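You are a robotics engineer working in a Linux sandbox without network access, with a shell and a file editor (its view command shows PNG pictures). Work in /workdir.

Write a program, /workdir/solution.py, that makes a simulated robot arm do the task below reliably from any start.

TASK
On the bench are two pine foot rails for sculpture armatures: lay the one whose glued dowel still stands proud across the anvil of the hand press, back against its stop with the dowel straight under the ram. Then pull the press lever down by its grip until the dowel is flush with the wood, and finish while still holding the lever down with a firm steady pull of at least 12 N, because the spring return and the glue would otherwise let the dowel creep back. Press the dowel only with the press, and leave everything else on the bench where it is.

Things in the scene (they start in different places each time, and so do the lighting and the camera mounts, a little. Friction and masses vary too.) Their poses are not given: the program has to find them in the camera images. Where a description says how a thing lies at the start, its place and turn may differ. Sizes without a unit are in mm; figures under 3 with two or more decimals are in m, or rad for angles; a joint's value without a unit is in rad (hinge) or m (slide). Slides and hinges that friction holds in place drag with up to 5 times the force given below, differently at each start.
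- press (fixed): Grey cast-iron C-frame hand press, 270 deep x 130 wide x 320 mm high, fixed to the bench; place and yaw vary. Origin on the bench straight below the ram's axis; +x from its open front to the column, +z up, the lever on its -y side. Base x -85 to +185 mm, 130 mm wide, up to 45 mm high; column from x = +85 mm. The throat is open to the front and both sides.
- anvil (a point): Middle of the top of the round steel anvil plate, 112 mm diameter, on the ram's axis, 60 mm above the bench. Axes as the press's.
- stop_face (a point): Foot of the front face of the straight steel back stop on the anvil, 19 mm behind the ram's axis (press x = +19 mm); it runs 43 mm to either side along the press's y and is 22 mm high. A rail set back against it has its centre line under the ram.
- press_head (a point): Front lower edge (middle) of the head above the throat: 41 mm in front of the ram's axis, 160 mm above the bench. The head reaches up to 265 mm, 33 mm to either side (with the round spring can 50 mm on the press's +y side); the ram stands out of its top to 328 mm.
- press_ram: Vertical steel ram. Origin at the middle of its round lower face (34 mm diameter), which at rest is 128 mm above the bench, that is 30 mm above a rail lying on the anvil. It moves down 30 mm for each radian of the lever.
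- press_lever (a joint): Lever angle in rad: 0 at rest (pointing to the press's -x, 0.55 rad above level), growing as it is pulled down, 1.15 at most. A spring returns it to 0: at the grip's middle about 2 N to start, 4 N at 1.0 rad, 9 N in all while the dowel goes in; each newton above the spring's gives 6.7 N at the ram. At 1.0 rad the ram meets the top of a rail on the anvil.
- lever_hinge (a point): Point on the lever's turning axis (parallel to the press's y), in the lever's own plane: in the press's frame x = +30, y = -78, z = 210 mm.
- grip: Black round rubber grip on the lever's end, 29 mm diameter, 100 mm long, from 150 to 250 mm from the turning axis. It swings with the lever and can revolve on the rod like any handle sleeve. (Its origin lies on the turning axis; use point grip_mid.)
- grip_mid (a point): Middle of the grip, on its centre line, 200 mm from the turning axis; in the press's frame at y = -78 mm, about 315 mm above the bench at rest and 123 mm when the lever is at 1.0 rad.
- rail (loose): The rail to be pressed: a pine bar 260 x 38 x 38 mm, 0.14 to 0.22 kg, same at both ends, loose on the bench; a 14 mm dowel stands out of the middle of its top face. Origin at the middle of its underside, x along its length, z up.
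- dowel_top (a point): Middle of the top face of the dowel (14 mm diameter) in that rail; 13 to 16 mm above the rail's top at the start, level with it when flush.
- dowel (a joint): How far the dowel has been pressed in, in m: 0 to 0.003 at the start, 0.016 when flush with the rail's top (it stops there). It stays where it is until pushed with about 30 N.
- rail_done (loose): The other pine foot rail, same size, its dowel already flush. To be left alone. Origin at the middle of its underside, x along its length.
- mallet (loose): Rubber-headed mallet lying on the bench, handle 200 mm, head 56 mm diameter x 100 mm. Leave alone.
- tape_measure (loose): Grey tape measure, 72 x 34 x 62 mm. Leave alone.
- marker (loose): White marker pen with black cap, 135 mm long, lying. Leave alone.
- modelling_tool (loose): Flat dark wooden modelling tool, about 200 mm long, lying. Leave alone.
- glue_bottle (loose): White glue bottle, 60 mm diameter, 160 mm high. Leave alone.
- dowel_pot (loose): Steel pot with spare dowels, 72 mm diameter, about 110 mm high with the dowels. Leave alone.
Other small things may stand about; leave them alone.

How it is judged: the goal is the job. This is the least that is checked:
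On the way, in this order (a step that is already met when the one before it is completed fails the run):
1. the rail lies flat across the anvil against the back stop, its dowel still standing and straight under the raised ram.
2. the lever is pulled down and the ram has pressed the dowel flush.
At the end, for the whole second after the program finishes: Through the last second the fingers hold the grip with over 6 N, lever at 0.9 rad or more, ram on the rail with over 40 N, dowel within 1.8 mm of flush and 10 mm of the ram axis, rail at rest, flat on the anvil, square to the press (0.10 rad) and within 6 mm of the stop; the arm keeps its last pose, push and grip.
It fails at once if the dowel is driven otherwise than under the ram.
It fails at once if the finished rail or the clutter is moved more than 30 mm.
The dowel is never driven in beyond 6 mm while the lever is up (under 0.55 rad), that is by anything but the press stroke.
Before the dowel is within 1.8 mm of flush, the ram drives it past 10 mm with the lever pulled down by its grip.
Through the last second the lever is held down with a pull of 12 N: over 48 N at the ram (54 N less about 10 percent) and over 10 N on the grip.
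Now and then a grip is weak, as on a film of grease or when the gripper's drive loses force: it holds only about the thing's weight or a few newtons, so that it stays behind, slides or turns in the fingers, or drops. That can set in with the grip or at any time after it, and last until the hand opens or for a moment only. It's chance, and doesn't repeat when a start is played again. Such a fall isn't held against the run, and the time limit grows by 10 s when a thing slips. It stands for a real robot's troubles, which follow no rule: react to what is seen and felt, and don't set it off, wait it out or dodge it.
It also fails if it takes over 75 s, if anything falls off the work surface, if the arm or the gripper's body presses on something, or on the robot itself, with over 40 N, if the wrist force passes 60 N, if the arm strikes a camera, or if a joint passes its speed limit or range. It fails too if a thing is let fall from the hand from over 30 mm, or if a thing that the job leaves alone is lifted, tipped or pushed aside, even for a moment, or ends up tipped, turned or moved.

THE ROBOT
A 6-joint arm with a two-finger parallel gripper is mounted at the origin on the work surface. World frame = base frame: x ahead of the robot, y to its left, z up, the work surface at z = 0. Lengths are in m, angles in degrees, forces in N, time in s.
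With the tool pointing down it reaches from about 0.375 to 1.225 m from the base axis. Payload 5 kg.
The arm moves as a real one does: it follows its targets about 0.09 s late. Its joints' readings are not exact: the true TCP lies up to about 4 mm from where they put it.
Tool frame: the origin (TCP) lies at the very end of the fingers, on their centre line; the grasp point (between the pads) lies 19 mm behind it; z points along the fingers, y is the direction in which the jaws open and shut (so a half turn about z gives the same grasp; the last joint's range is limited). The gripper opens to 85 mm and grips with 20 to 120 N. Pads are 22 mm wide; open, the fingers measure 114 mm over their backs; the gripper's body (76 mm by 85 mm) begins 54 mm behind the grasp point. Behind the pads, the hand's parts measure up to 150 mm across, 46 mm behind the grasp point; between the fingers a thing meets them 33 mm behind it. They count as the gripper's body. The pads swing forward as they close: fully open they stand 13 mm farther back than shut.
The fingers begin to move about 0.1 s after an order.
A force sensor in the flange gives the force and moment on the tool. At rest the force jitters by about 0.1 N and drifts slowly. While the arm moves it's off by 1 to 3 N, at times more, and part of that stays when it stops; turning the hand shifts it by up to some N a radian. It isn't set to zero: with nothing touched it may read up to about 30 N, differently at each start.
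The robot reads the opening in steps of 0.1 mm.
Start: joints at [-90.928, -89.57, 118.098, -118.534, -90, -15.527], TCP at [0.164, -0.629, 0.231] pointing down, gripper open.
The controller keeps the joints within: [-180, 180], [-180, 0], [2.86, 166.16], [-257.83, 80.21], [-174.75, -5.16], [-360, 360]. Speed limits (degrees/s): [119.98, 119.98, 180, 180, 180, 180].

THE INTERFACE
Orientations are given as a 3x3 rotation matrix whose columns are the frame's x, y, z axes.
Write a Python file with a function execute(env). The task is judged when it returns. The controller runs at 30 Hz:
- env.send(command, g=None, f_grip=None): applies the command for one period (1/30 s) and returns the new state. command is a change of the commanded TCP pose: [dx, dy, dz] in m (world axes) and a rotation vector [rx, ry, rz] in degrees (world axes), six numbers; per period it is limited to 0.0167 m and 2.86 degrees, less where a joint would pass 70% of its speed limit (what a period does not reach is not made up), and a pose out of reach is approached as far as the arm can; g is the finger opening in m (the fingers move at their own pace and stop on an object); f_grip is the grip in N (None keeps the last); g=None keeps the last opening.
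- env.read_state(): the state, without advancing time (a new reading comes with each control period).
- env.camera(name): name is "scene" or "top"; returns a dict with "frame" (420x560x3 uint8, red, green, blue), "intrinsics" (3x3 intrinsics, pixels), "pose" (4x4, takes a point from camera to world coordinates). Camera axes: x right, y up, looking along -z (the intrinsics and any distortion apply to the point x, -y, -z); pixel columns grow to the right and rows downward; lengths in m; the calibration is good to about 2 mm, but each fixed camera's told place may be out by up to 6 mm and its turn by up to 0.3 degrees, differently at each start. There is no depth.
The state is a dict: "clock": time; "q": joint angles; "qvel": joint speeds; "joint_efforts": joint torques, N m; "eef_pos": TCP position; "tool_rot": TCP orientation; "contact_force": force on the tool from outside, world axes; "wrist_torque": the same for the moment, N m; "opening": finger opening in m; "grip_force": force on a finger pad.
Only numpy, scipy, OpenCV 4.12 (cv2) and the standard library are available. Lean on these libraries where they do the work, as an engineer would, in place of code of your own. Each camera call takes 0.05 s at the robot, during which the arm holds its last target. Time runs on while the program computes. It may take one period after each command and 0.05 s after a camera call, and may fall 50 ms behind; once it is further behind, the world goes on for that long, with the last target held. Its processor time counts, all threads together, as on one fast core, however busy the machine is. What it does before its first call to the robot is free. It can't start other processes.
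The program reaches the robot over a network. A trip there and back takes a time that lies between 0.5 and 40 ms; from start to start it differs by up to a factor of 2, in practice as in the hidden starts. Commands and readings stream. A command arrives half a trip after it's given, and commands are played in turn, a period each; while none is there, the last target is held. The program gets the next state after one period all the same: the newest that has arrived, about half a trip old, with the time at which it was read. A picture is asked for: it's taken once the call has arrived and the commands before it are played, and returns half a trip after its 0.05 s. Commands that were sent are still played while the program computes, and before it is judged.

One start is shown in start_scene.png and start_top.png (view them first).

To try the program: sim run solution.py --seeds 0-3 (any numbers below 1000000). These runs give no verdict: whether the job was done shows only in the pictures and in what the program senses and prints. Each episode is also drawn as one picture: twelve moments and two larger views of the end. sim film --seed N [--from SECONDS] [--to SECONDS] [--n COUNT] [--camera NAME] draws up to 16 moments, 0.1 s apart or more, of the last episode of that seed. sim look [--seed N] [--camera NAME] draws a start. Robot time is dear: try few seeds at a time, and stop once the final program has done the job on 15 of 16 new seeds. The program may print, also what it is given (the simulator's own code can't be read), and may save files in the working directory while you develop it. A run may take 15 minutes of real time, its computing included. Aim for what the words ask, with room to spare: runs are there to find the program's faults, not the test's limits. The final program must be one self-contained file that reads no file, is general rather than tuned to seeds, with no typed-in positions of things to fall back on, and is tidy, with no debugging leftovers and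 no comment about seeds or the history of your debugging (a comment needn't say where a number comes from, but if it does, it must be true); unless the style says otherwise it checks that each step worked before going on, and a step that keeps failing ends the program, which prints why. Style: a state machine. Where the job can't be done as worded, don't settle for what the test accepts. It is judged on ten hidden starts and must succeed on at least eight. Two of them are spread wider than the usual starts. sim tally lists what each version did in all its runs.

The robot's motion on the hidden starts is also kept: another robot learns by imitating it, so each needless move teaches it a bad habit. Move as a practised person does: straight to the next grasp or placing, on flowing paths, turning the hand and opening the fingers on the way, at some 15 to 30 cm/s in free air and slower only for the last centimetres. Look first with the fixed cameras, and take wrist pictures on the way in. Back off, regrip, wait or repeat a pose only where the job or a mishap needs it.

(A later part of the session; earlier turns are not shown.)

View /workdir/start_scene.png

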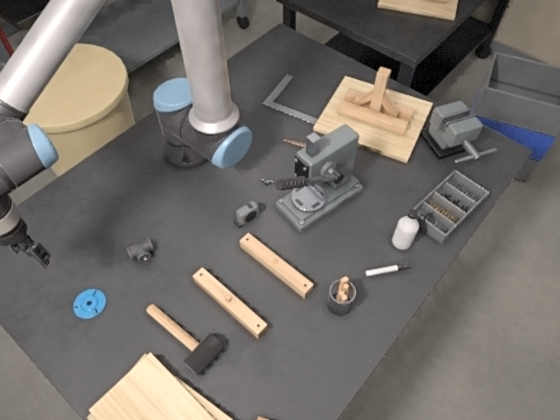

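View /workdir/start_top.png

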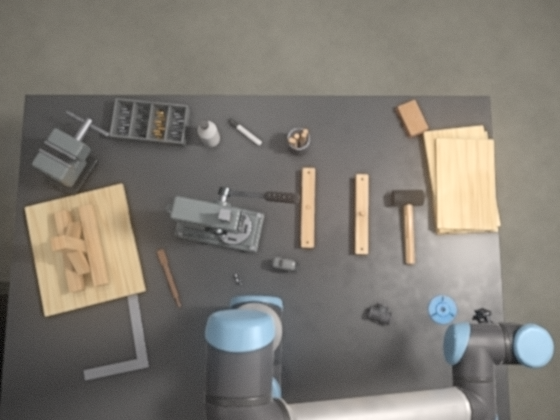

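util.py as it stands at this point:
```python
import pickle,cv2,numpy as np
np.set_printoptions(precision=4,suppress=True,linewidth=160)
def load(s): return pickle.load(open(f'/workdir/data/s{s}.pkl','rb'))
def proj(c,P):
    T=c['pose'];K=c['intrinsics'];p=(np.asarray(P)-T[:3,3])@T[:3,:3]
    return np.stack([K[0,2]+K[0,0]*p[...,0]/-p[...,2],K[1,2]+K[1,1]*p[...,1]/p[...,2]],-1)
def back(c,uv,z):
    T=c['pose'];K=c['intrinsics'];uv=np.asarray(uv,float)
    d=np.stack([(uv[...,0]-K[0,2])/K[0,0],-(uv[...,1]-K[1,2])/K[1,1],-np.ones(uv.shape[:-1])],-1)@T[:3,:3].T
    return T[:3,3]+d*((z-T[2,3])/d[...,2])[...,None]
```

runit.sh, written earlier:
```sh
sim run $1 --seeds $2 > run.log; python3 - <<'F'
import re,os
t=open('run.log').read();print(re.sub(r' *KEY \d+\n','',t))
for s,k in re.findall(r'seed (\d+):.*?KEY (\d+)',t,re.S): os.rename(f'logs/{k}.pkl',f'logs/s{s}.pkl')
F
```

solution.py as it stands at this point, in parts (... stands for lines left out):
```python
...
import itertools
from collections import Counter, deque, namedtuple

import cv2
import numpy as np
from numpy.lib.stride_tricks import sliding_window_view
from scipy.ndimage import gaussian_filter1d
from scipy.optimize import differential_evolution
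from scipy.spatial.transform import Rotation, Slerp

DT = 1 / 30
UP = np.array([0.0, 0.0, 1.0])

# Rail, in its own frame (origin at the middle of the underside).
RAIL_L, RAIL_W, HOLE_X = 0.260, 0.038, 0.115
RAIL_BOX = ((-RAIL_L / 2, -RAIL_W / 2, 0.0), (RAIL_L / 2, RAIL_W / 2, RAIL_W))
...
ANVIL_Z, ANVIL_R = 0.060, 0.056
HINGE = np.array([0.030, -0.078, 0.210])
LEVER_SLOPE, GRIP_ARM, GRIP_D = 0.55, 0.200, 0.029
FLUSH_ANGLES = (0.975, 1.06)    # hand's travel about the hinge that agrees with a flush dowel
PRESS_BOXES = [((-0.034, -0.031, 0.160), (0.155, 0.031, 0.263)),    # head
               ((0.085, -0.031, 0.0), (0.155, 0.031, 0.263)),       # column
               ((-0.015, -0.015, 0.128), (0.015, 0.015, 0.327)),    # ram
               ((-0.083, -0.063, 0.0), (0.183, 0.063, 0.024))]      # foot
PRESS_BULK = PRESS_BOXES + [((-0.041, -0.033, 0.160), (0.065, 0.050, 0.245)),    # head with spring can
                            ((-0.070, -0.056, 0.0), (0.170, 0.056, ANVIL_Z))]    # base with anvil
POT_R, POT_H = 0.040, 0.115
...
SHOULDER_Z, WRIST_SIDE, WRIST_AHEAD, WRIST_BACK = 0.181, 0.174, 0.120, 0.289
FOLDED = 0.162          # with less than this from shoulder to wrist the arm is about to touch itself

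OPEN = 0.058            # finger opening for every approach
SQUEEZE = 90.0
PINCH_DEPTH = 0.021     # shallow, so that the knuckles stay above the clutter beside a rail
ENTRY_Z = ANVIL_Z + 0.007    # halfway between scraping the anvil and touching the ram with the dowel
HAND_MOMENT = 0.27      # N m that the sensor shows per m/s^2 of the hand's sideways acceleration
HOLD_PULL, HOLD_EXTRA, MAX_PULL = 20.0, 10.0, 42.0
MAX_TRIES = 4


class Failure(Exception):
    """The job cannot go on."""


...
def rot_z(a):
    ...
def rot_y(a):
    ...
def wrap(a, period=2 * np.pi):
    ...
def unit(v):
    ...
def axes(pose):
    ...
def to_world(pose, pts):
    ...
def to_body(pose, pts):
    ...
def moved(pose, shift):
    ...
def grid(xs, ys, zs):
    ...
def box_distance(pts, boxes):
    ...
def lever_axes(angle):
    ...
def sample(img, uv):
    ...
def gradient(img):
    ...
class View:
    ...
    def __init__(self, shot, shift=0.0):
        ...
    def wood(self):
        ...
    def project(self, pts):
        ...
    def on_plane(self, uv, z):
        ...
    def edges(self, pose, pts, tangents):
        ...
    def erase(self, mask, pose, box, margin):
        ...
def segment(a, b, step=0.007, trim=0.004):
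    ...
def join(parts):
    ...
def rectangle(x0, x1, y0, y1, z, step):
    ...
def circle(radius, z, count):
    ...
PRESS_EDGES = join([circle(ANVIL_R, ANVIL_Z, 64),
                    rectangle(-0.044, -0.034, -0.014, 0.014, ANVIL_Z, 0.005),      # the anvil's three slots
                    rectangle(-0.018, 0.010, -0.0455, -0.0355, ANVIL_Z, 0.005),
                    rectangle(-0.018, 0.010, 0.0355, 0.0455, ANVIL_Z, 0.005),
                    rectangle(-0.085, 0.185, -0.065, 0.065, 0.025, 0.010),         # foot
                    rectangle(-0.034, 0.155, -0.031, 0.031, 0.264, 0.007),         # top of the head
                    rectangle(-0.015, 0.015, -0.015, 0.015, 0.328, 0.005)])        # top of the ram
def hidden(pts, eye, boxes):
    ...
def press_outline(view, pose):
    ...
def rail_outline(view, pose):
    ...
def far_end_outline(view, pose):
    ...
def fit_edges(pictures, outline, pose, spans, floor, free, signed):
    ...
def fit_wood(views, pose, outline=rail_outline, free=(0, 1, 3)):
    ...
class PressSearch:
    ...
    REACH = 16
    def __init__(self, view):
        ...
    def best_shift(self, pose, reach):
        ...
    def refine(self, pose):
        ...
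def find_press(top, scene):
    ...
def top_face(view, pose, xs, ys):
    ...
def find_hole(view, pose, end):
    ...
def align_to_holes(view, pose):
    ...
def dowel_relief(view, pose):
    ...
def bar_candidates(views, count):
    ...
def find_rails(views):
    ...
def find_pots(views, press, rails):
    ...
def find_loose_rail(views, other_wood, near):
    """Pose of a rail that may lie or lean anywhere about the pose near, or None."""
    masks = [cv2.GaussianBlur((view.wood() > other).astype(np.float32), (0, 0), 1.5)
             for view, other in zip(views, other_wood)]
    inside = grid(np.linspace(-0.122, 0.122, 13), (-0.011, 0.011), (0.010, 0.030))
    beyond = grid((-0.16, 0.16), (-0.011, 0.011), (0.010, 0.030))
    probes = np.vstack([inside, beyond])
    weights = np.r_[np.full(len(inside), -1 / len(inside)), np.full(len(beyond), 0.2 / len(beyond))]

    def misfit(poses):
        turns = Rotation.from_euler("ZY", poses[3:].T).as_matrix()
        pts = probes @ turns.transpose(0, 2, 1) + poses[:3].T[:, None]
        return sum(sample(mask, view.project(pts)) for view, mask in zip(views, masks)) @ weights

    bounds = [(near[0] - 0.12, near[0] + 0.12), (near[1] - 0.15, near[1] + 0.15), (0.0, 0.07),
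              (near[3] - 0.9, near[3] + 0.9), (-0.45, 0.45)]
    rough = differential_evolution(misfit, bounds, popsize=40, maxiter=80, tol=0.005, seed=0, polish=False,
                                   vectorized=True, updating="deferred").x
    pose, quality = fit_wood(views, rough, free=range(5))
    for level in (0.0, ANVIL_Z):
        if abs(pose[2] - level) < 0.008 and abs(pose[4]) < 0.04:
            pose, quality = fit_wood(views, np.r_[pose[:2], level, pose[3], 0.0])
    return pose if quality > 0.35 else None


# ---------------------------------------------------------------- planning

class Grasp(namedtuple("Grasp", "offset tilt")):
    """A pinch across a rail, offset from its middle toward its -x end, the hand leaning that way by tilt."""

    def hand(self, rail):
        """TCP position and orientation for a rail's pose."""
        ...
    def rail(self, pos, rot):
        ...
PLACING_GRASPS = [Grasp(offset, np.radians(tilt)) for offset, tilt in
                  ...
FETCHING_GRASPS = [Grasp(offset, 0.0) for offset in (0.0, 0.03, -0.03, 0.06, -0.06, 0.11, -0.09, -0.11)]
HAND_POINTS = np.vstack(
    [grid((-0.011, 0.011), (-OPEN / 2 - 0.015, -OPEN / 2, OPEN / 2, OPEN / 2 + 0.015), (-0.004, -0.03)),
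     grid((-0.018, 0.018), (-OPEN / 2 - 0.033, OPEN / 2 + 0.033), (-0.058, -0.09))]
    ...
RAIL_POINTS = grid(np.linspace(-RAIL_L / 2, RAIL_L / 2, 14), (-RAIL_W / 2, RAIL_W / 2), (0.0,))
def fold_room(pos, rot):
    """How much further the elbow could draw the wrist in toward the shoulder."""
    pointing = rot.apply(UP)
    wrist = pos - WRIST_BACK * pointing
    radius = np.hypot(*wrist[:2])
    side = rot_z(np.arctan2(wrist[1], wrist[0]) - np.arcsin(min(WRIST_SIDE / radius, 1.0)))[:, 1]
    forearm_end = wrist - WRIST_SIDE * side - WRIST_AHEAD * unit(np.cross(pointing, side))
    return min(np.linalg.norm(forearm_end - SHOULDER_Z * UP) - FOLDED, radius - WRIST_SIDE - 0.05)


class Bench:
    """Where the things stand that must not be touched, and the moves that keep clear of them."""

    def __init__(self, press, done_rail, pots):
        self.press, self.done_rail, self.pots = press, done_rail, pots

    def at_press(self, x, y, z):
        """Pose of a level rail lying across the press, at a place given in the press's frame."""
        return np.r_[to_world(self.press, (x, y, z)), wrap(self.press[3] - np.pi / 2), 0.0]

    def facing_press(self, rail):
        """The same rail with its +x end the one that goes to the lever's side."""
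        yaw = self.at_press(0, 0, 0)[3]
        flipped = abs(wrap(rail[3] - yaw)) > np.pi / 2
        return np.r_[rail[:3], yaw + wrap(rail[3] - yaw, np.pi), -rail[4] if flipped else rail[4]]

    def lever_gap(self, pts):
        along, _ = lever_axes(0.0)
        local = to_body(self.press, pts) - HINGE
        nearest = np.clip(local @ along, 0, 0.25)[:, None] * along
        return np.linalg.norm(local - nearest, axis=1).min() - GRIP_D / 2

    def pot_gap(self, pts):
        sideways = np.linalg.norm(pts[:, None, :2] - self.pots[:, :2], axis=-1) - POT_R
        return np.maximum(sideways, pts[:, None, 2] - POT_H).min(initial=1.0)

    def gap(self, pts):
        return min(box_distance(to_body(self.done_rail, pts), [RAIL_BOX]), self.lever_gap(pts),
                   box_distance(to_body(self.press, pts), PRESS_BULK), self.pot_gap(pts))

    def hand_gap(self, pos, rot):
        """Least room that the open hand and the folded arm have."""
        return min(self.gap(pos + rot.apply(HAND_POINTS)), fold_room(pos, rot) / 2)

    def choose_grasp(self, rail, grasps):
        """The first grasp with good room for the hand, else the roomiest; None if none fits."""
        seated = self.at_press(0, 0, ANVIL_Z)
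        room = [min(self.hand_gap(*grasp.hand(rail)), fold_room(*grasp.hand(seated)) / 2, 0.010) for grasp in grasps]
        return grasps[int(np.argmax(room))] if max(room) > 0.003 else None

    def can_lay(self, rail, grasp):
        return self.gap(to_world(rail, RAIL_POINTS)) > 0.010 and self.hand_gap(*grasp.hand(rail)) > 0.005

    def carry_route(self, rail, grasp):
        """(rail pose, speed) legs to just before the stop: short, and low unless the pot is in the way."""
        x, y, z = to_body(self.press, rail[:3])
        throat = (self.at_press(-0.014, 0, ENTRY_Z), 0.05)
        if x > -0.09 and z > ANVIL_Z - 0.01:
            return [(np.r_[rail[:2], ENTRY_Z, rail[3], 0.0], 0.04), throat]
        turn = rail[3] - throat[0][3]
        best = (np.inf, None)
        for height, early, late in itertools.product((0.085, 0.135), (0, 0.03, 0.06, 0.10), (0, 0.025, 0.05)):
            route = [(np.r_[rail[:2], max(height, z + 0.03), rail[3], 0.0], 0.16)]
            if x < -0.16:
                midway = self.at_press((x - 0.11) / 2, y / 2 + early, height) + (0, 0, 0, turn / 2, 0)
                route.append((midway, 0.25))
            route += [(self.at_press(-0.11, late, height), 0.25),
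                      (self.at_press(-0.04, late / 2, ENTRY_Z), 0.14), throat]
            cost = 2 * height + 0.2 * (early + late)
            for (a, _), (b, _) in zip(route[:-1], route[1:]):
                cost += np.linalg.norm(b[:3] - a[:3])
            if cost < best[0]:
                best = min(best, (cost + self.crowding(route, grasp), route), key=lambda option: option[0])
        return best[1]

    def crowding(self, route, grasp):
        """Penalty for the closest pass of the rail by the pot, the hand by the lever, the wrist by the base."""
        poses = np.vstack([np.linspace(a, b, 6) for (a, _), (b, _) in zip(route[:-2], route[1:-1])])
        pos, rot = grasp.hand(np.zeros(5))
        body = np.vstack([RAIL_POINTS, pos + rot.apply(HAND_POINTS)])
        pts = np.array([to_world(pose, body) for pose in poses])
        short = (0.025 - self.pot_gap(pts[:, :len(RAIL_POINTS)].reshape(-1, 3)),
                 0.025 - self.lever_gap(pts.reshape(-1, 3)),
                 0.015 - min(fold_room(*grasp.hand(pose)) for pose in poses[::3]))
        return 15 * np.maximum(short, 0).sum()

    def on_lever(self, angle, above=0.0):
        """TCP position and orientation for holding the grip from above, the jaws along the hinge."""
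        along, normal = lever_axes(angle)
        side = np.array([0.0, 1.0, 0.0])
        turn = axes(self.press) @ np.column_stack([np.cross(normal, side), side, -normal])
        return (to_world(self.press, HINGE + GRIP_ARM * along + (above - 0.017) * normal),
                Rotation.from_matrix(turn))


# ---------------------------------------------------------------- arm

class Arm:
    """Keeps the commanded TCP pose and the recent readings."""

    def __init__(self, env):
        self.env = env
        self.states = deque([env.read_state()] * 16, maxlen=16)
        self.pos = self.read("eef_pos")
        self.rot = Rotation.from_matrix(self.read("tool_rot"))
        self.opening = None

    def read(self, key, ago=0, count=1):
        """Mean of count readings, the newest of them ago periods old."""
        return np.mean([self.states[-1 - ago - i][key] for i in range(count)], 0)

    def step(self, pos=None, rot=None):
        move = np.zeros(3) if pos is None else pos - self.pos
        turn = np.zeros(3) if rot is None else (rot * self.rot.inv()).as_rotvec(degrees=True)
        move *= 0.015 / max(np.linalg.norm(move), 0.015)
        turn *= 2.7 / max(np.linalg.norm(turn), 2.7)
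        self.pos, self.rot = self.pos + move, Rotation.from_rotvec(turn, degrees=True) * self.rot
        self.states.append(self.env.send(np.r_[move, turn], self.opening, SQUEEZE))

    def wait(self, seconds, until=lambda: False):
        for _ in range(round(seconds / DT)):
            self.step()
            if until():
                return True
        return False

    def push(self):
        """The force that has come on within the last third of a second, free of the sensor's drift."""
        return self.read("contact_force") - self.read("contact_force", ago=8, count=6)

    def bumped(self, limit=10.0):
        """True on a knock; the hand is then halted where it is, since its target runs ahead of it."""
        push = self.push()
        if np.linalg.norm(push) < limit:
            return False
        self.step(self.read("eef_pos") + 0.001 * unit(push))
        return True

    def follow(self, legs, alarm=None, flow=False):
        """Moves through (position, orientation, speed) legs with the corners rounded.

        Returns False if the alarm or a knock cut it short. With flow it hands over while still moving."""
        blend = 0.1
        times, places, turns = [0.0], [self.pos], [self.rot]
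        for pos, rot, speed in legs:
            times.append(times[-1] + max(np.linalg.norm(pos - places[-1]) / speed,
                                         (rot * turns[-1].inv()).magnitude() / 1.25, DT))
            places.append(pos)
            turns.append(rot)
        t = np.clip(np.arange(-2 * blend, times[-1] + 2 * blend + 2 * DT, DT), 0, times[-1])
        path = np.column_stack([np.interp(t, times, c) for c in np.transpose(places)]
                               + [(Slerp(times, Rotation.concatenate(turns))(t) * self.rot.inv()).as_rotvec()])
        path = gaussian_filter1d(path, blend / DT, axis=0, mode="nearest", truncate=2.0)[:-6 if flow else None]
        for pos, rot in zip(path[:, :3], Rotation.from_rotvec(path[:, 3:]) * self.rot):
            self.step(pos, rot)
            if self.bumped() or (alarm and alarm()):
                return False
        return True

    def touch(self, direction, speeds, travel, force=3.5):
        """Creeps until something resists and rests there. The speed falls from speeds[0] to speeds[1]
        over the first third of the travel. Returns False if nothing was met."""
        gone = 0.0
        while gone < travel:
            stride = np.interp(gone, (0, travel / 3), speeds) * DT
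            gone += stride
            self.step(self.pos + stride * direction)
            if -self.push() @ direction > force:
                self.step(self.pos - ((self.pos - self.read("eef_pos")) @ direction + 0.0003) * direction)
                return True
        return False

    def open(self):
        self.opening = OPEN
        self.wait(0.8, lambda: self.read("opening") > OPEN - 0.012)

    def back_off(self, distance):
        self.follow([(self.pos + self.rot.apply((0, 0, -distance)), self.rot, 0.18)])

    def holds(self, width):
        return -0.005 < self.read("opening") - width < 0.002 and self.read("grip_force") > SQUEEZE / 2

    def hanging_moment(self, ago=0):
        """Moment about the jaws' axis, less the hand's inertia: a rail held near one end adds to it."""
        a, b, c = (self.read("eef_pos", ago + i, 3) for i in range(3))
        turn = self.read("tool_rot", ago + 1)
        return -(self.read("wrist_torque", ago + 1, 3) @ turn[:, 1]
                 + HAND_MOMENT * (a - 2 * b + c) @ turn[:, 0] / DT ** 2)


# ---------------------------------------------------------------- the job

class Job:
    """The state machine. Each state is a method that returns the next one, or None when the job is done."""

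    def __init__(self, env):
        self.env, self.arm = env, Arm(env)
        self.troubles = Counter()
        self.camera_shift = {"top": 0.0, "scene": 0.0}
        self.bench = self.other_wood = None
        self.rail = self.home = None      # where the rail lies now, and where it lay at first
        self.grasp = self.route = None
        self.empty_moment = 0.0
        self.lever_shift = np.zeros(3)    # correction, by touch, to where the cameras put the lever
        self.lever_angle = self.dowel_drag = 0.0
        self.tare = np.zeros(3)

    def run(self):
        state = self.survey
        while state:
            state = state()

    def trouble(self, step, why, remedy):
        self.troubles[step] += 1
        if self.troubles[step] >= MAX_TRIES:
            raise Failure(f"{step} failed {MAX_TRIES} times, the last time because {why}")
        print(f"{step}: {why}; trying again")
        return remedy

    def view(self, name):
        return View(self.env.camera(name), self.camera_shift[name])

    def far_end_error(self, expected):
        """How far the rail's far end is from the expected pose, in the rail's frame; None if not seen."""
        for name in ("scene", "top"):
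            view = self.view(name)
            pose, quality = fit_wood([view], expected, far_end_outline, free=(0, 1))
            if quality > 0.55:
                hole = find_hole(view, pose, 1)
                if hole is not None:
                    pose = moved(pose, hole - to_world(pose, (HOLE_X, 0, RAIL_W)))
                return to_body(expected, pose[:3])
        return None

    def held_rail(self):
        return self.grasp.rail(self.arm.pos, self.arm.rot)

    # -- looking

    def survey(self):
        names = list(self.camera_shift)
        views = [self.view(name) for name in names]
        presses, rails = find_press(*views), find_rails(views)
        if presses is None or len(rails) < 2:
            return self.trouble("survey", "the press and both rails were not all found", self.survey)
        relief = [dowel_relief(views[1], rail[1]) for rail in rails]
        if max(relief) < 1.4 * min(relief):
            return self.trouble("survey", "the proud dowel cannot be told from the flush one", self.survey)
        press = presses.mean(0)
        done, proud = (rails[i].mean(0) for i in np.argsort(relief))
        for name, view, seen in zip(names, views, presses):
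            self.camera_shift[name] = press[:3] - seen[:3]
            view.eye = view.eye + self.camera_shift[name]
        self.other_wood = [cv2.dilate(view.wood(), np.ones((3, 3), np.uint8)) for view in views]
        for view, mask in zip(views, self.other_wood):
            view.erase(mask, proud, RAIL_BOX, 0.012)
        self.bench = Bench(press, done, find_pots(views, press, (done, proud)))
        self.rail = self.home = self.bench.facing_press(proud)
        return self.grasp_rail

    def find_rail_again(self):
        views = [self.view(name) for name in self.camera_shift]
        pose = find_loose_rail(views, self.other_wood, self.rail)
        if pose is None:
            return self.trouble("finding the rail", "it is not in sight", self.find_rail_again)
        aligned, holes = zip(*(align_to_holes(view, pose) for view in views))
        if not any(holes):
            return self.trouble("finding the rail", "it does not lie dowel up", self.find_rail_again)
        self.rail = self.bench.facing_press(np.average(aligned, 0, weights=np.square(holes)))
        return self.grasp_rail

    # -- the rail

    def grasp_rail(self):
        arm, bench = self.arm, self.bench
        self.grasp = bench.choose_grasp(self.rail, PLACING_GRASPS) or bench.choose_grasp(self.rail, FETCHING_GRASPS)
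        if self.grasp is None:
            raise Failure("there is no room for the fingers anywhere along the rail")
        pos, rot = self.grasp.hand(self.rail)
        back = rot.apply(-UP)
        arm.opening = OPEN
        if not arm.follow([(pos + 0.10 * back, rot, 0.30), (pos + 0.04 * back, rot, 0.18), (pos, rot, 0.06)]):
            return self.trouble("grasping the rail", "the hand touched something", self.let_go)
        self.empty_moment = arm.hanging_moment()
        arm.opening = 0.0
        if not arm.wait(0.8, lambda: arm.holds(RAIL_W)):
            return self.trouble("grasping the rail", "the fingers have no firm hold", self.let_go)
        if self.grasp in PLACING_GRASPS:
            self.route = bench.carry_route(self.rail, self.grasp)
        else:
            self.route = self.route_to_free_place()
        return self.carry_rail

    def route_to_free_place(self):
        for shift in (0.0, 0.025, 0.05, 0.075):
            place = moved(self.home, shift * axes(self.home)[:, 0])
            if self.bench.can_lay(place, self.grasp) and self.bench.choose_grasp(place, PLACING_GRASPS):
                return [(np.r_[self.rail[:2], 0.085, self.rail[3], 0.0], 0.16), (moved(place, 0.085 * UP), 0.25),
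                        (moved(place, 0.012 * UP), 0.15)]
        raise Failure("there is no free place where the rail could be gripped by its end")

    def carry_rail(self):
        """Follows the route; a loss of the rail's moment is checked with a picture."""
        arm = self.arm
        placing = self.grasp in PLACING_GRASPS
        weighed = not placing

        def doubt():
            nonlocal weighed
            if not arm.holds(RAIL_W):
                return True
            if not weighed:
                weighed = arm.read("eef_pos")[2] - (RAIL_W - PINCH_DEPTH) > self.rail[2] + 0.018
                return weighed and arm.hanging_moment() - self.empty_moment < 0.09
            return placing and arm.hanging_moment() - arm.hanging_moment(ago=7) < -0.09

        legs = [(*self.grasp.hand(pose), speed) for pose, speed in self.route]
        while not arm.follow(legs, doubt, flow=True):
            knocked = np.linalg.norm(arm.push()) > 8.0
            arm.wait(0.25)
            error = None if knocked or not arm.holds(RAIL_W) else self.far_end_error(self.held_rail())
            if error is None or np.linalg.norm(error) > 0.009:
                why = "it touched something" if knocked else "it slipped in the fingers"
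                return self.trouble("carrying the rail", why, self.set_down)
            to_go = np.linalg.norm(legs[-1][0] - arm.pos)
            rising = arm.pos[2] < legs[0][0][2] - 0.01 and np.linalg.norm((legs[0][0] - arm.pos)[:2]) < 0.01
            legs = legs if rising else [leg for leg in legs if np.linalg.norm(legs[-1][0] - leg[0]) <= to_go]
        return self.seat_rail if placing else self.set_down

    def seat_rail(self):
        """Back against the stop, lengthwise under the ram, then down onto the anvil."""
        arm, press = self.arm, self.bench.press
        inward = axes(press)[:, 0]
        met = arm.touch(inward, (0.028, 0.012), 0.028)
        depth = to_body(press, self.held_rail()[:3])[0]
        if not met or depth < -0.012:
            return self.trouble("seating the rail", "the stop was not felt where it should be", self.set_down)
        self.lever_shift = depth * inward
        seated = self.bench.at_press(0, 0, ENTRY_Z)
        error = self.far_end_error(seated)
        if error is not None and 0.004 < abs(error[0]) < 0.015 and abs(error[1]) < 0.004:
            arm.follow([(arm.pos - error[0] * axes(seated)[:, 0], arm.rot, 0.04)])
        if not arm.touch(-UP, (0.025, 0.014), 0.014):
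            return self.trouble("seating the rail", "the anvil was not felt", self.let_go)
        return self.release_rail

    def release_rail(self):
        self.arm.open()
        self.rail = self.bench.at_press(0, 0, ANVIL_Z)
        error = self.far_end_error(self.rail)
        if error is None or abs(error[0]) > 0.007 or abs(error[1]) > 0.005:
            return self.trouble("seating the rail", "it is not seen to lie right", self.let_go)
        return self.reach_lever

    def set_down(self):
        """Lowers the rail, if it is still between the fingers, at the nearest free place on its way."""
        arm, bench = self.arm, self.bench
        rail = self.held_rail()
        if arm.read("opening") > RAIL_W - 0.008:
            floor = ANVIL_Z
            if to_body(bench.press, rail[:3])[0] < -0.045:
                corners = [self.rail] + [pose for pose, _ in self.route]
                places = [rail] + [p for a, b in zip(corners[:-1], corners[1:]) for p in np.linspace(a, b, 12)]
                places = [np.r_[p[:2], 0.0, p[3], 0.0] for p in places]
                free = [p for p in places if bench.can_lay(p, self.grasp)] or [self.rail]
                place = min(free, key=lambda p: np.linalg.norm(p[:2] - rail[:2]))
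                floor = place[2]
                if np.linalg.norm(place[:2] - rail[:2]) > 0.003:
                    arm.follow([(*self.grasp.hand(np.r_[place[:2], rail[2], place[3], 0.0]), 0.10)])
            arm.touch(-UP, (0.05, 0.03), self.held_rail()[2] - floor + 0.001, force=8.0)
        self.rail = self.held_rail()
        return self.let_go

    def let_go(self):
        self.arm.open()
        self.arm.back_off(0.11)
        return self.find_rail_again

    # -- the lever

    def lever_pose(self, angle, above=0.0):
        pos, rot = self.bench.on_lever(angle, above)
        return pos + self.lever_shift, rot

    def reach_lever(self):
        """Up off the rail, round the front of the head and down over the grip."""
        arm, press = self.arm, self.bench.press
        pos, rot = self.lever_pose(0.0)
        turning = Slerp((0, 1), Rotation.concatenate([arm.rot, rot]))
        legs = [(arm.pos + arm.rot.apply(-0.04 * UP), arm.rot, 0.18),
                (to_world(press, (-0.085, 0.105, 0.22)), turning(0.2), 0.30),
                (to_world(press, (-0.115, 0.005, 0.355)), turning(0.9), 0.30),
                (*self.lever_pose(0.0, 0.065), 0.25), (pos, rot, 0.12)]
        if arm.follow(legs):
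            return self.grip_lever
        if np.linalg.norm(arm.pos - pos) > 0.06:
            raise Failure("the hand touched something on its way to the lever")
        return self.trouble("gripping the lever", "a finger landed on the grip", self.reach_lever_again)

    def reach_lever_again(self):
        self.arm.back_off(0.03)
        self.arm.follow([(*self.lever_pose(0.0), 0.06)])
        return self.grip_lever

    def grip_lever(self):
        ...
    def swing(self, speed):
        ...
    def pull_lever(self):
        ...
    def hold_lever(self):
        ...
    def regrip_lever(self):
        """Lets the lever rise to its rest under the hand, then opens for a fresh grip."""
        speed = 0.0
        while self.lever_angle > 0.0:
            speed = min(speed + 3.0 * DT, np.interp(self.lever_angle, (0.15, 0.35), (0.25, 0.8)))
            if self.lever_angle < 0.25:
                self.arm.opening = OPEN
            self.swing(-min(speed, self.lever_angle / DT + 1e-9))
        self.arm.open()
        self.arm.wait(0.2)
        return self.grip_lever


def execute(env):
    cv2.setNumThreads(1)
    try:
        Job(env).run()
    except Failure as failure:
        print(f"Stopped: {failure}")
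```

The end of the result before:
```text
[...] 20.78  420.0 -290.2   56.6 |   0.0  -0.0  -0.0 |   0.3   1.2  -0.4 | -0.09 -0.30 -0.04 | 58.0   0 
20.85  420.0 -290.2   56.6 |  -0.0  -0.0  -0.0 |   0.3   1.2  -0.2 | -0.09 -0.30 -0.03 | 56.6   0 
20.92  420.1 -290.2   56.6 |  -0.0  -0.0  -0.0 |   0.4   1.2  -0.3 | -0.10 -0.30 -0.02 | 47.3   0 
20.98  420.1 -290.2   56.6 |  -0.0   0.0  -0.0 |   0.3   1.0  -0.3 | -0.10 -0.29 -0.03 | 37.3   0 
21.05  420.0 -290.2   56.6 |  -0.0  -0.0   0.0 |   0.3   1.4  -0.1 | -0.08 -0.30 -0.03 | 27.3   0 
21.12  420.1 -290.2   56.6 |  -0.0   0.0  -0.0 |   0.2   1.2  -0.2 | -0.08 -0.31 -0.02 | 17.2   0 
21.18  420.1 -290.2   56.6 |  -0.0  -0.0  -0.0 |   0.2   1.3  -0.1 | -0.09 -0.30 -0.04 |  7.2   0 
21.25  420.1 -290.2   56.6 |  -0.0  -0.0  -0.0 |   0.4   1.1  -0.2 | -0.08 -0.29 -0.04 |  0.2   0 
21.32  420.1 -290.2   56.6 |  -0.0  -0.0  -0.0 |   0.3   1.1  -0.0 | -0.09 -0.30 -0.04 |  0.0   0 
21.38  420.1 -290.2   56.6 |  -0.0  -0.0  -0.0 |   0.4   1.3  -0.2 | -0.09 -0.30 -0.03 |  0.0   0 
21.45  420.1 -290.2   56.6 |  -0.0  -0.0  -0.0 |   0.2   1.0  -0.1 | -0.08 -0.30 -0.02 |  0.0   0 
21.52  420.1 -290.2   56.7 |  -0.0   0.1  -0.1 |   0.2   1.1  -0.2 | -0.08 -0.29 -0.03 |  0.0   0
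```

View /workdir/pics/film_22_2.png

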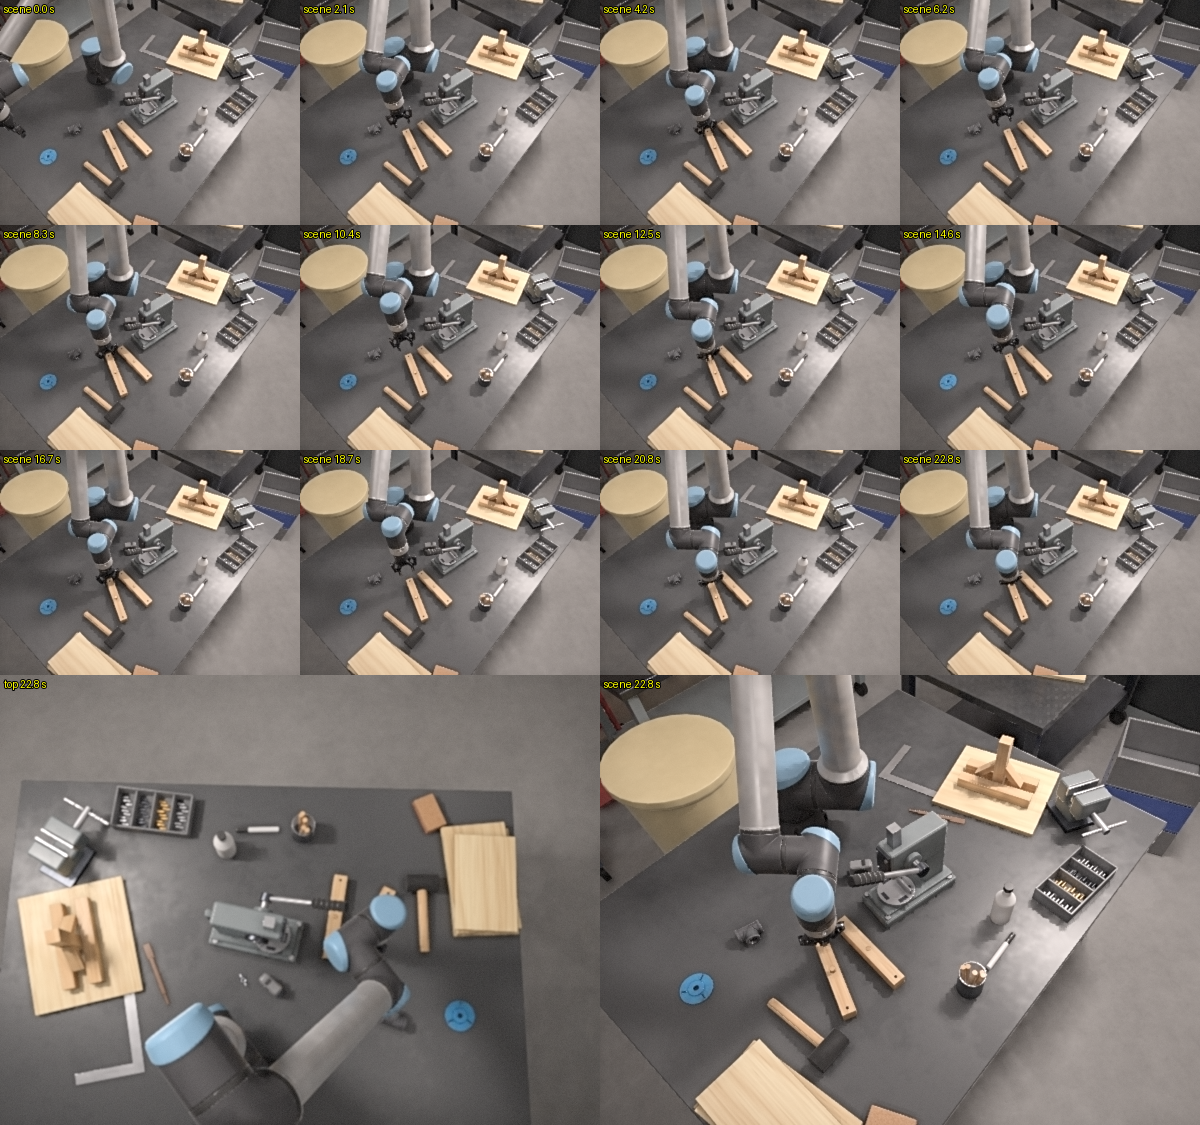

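```bash
cd /workdir; cat > ed.py <<'E'
class Ed:
    def __init__(s): s.s=open('/workdir/solution.py').read()
    def rep(s,a,b):
        assert s.s.count(a)==1,(s.s.count(a),a)
        s.s=s.s.replace(a,b)
    def between(s,a,b,new):
        i=s.s.index(a);j=s.s.index(b,i);s.s=s.s[:i]+new+s.s[j:]
    def save(s): open('/workdir/solution.py','w').write(s.s)
E
python3 - <<'E'
from ed import Ed
e=Ed()
e.rep('''        self.opening = None

''','''        self.opening = None
        self.idle_force = self.read("contact_force")    # what the sensor shows with nothing touched
        self.knocked = False

''')
e.rep('''self.opening, SQUEEZE))
''','''self.opening, SQUEEZE))
        size = np.linalg.norm(self.push())
        self.idle_force = self.idle_force + unit(self.push()) * (min(0.15 * size, 0.3) if size < 5.0 else 0.02)
''')
e.between("    def push(self):","    def follow",'''    def push(self):
        """The force from outside, free of the sensor's drifting offset."""
        return self.read("contact_force") - self.idle_force

''')
e.between('''        for pos, rot in zip(path[:, :3]''','''    def holds''','''        self.knocked = False
        lightest = np.linalg.norm(self.push())
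        for pos, rot in zip(path[:, :3], Rotation.from_rotvec(path[:, 3:]) * self.rot):
            self.step(pos, rot)
            force = np.linalg.norm(self.push())
            lightest = min(lightest, force)
            if force > lightest + KNOCK:
                self.knocked = True
                self.step(self.read("eef_pos") + 0.001 * unit(self.push()))    # the target runs ahead of the hand
                return False
            if alarm and alarm():
                return False
        return True

    def touch(self, direction, speeds, travel, force=3.5):
        """Creeps until something resists and rests there. The speed falls from speeds[0] to speeds[1]
        over the first third of the travel. Returns False if nothing was met."""
        gone, lightest = 0.0, 0.0
        while gone < travel:
            stride = np.interp(gone, (0, travel / 3), speeds) * DT
            gone += stride
            self.step(self.pos + stride * direction)
            if -self.push() @ direction > force:
                self.step(self.pos - ((self.pos - self.read("eef_pos")) @ direction + 0.0003) * direction)
                return True
        return False

    def open(self):
        self.opening = OPEN
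        self.wait(0.8, lambda: self.read("opening") > OPEN - 0.012)

    def close_on(self, width):
        """Closes gently enough not to knock a loose thing about. True once it is held."""
        for _ in range(round(1.2 / DT)):
            self.opening = self.opening - 0.07 * DT if self.opening > width - 0.004 else 0.0
            self.step()
            if self.holds(width):
                self.opening = 0.0
                return True
        return False

'''.replace("gone, lightest = 0.0, 0.0","gone = 0.0"))
e.rep("MAX_TRIES = 4","KNOCK = 10.0\nMAX_TRIES = 4")
e.rep('''        if not arm.follow([(pos + 0.10 * back, rot, 0.30), (pos + 0.04 * back, rot, 0.18), (pos, rot, 0.06)]):
''','''        legs = [(pos + 0.10 * back, rot, 0.30), (pos + 0.04 * back, rot, 0.18), (pos, rot, 0.06)]
        if not arm.follow(legs if np.linalg.norm(pos - arm.pos) > 0.03 else legs[-1:]):
''')
e.rep('''        arm.opening = 0.0
        if not arm.wait(0.8, lambda: arm.holds(RAIL_W)):
            return self.trouble("grasping the rail", "the fingers have no firm hold", self.let_go)
''','''        if not arm.close_on(RAIL_W):
            return self.trouble("grasping the rail", "the fingers have no firm hold", self.regrip_rail)
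''')
e.rep('''            knocked = np.linalg.norm(arm.push()) > 8.0
''','')
e.rep("None if knocked or","None if arm.knocked or");e.rep('if knocked else','if arm.knocked else')
e.between("    def set_down","    # -- the lever",'''    def set_down(self):
        """Lowers the rail, if it is still between the fingers, at the nearest free place on its way."""
        arm, bench = self.arm, self.bench
        rail = self.held_rail()
        if arm.read("opening") < RAIL_W - 0.008:
            self.rail = rail
            return self.let_go
        place = np.r_[rail[:2], ANVIL_Z, rail[3], 0.0]
        if to_body(bench.press, rail[:3])[0] < -0.045:
            corners = [self.rail] + [pose for pose, _ in self.route]
            places = [rail] + [p for a, b in zip(corners[:-1], corners[1:]) for p in np.linspace(a, b, 12)]
            places = [np.r_[p[:2], 0.0, p[3], 0.0] for p in places]
            free = [p for p in places if bench.can_lay(p, self.grasp)] + [self.rail]
            place = min(free, key=lambda p: np.linalg.norm(p[:2] - rail[:2]))
        landed = arm.follow([(*self.grasp.hand(moved(place, max(rail[2] - place[2], 0.004) * UP)), 0.10),
                             (*self.grasp.hand(moved(place, 0.004 * UP)), 0.06)], flow=True)
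        if landed:
            arm.touch(-UP, (0.025, 0.014), self.held_rail()[2] - place[2] + 0.001, force=6.0)
        self.rail = place
        return self.regrip_rail if landed else self.let_go

    def regrip_rail(self):
        """Opens, and grips afresh on the spot if the rail is seen to lie between the fingers."""
        self.arm.open()
        error = self.far_end_error(self.rail)
        if error is None or abs(error[0]) > 0.015 or abs(error[1]) > 0.012:
            return self.let_go
        self.rail = moved(self.rail, error[0] * axes(self.rail)[:, 0])
        return self.grasp_rail

    def let_go(self):
        """Opens and takes the arm out of the cameras' way."""
        arm = self.arm
        arm.open()
        above = arm.pos + arm.rot.apply(-0.12 * UP)
        if not arm.follow([(above, arm.rot, 0.18), (above - 0.18 * axes(self.bench.press)[:, 0], arm.rot, 0.30)]):
            return self.trouble("withdrawing", "the hand touched something", self.let_go)
        return self.find_rail_again

''')
e.rep('''        self.arm.back_off(0.03)
        self.arm.follow([(*self.lever_pose(0.0), 0.06)])
''','''        """Steps aside from the finger that landed: the moment tells which one it was."""
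        arm = self.arm
        along, _ = lever_axes(0.0)
        turning = (arm.read("wrist_torque") - arm.read("wrist_torque", ago=10)) @ axes(self.bench.press) @ along
        self.lever_shift = self.lever_shift - 0.008 * np.sign(turning) * axes(self.bench.press)[:, 1]
        if not arm.follow([(arm.pos + arm.rot.apply(-0.02 * UP), arm.rot, 0.10),
                           (*self.lever_pose(0.0, 0.05), 0.10), (*self.lever_pose(0.0), 0.06)]):
            return self.trouble("gripping the lever", "a finger landed on the grip", self.reach_lever_again)
''')
e.rep('''        self.arm.wait(0.2)
''','''        self.arm.wait(0.2)
        self.arm.idle_force = self.arm.read("contact_force")
''')
e.save()
E
python3 -c "
import solution as S,numpy as np
a,n=S.lever_axes(0);print('finger at +y pushed up -> moment along:',np.cross([0,.03,0],n)@a)"
cat > t5.py <<'E'
from util import load,np
import time,solution as S,cv2
cv2.setNumThreads(1)
exec(open('t4.py').read().split('for s in')[0].split('cv2.setNumThreads(1)')[1])
R=[];fw=S.fit_wood
def spy(v,p,*a,**k):
    r=fw(v,p,*a,**k)
    if len(k.get('free',()))==5: spy.r=r
    return r
S.fit_wood=spy
for s in list(range(16))+list(range(100,130)):
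    j=S.Job(Env(load(s)));j.survey();true=j.rail.copy();j.rail=true+(.04,.08,.05,.3,0);t=time.process_time()
    e=j.far_end_error(true);j.find_rail_again()
    R.append(np.r_[(spy.r[0]-true)[[2,4]]*(1e3,57.3),spy.r[1],(j.rail-true)*(1e3,1e3,1e3,57.3,57.3),time.process_time()-t,e[:2]*1e3])
R=np.array(R);print(R.mean(0).round(1),R.std(0).round(1),R.min(0).round(1),R.max(0).round(1),sep='\n')
E
python3 t5.py
```

```text
finger at +y pushed up -> moment along: -0.03
[ 4.1 -1.8  0.9  0.4 -0.   1.9 -0.1 -1.3  0.1 -0.2  0. ]
[9.2 2.1 0.1 4.2 2.4 9.3 0.3 2.2 0.  0.9 1.5]
[-54.5  -6.8   0.7 -26.9  -1.9 -54.4  -0.6  -6.8   0.1  -2.1  -9.4]
[13.   6.6  1.   3.6 15.7 13.1  1.9  6.6  0.1  1.7  1.8]
```

```bash
cd /workdir; python3 - <<'E'
from ed import Ed
e=Ed()
e.rep("import differential_evolution","import differential_evolution, least_squares")
e.between("    pose, quality = fit_wood(views, rough, free=range(5))","# ---------------------------------------------------------------- planning",'''    outline_pose, quality = fit_wood(views, rough, free=range(5))
    holes = [(view, (end * HOLE_X, 0, RAIL_W), view.project(hole)) for view in views for end in (-1, 1)
             if (hole := find_hole(view, outline_pose, end)) is not None]
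    if quality < 0.4 or len(holes) < 2:
        return None

    def pixel_errors(pose):
        return np.concatenate([view.project(to_world(pose, point)) - uv for view, point, uv in holes]
                              + [(pose - outline_pose) * (30, 30, 30, 6, 6)])

    pose = least_squares(pixel_errors, outline_pose, loss="soft_l1").x
    for level in (0.0, ANVIL_Z):
        if abs(pose[2] - level) < 0.008 and abs(pose[4]) < 0.05:
            x, y, yaw = least_squares(lambda p: pixel_errors(np.r_[p[:2], level, p[2], 0.0]), pose[[0, 1, 3]]).x
            return np.array([x, y, level, yaw, 0.0])
    return pose


''')
e.rep('''"""Pose of a rail that may lie or lean anywhere about the pose near, or None."""''','''"""Pose of a rail that may lie or lean anywhere about the pose near; None unless it is seen top up."""''')
e.between('''            return self.trouble("finding the rail", "it is not in sight"''',"        return self.grasp_rail\n\n    # -- the rail",'''            return self.trouble("finding the rail", "it is not seen lying dowel up", self.find_rail_again)
        self.rail = self.bench.facing_press(pose)
''')
e.rep('''        self.knocked = False

''','''        self.knocked, self.legs_left = False, []

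''')
e.rep('''        for pos, rot in zip(path[:, :3], Rotation.from_rotvec(path[:, 3:]) * self.rot):
            self.step(pos, rot)
''','''        for now, pos, rot in zip(t, path[:, :3], Rotation.from_rotvec(path[:, 3:]) * self.rot):
            self.step(pos, rot)
            self.legs_left = legs[np.searchsorted(times[1:], now):]
''')
e.between("            to_go = ","        return self.seat_rail","            legs = arm.legs_left\n")
e.between("        if arm.follow(legs):\n            return self.grip_lever","        return self.grip_lever\n\n    def grip_lever",'''        while not arm.follow(legs):
            self.trouble("reaching the lever", "the hand touched something", None)
            legs = arm.legs_left
''')
e.save()
E
sed -i 's/^R=np.array(R);/R=np.array(R);print(R[np.abs(R[:,5])>1].round(1));/' t5.py; python3 t5.py; cat solution.py logwrap.py > dev.py; bash runit.sh dev.py 0-1
```

```text
[[-54.5   6.6   0.7 -24.3  14.4 -51.4   0.9   4.1   0.1   1.5  -9.4]]
[ 4.1 -1.8  0.9 -0.6  0.3 -1.1  0.   0.1  0.1 -0.2  0. ]
[9.2 2.1 0.1 3.5 2.1 7.5 0.2 0.6 0.  0.9 1.5]
[-54.5  -6.8   0.7 -24.3  -1.1 -51.4  -0.5   0.    0.1  -2.1  -9.4]
[13.   6.6  1.   0.2 14.4  0.   0.9  4.1  0.1  1.7  1.8]
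seed 0: ran (17.08 s, 0.24 s of it while the program computed)
  peaks (forces smoothed over 0.04 s; joint_speed as a share of its limit): {'wrist_N': 19.2, 'joint_speed': 0.45}
  printed:
    far end [ 1.1 -6.2]
    far end [ 0.4 -3.8]
    Dowel flush: lever held at 1.00 rad with 23 N
    survey 0.0, grasp_rail 0.0, carry_rail 3.8, seat_rail 6.6, release_rail 8.0, reach_lever 8.2, grip_lever 11.2, pull_lever 12.3, hold_lever 14.6
    grasp [0.1  0.14] route z [0.085] shift [ 0.1 -2.8  0.3] drag 14.3
seed 1: ran (30.09 s, 0.29 s of it while the program computed)
  peaks (forces smoothed over 0.04 s; joint_speed as a share of its limit): {'wrist_N': 10.64, 'joint_speed': 0.28}
  printed:
    far end [ 2.3 -8. ]
    far end [ 2.3 -6.8]
    seating the rail: it is not seen to lie right; trying again
    far end [  0.5 -18.2]
    far end [ -0.  -21.4]
    seating the rail: it is not seen to lie right; trying again
    far end [  2.8 -16.2]
    far end [  1.8 -18.8]
    seating the rail: it is not seen to lie right; trying again
    far end [  2.7 -15.7]
    far end [  1.8 -18.6]
    survey 0.0, grasp_rail 0.0, carry_rail 3.4, seat_rail 6.7, release_rail 7.9, let_go 8.1, find_rail_again 9.9, grasp_rail 9.9, carry_rail 12.6, seat_rail 13.4, release_rail 14.8, let_go 15.0, find_rail_again 16.8, grasp_rail 16.8, carry_rail 19.5, seat_rail 20.4, release_rail 21.7, let_go 21.9, find_rail_again 23.7, grasp_rail 23.7, carry_rail 26.4, seat_rail 27.2, release_rail 28.5
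    grasp [0.1  0.14] route z [0.067] shift [-3.1  0.   0. ] drag 0.0
    Stopped: seating the rail failed 4 times, the last time because it is not seen to lie right
seed 0 drawn, picture: /workdir/pics/film_24_0.png
seed 1 drawn, picture: /workdir/pics/film_24_1.png
2 run
```

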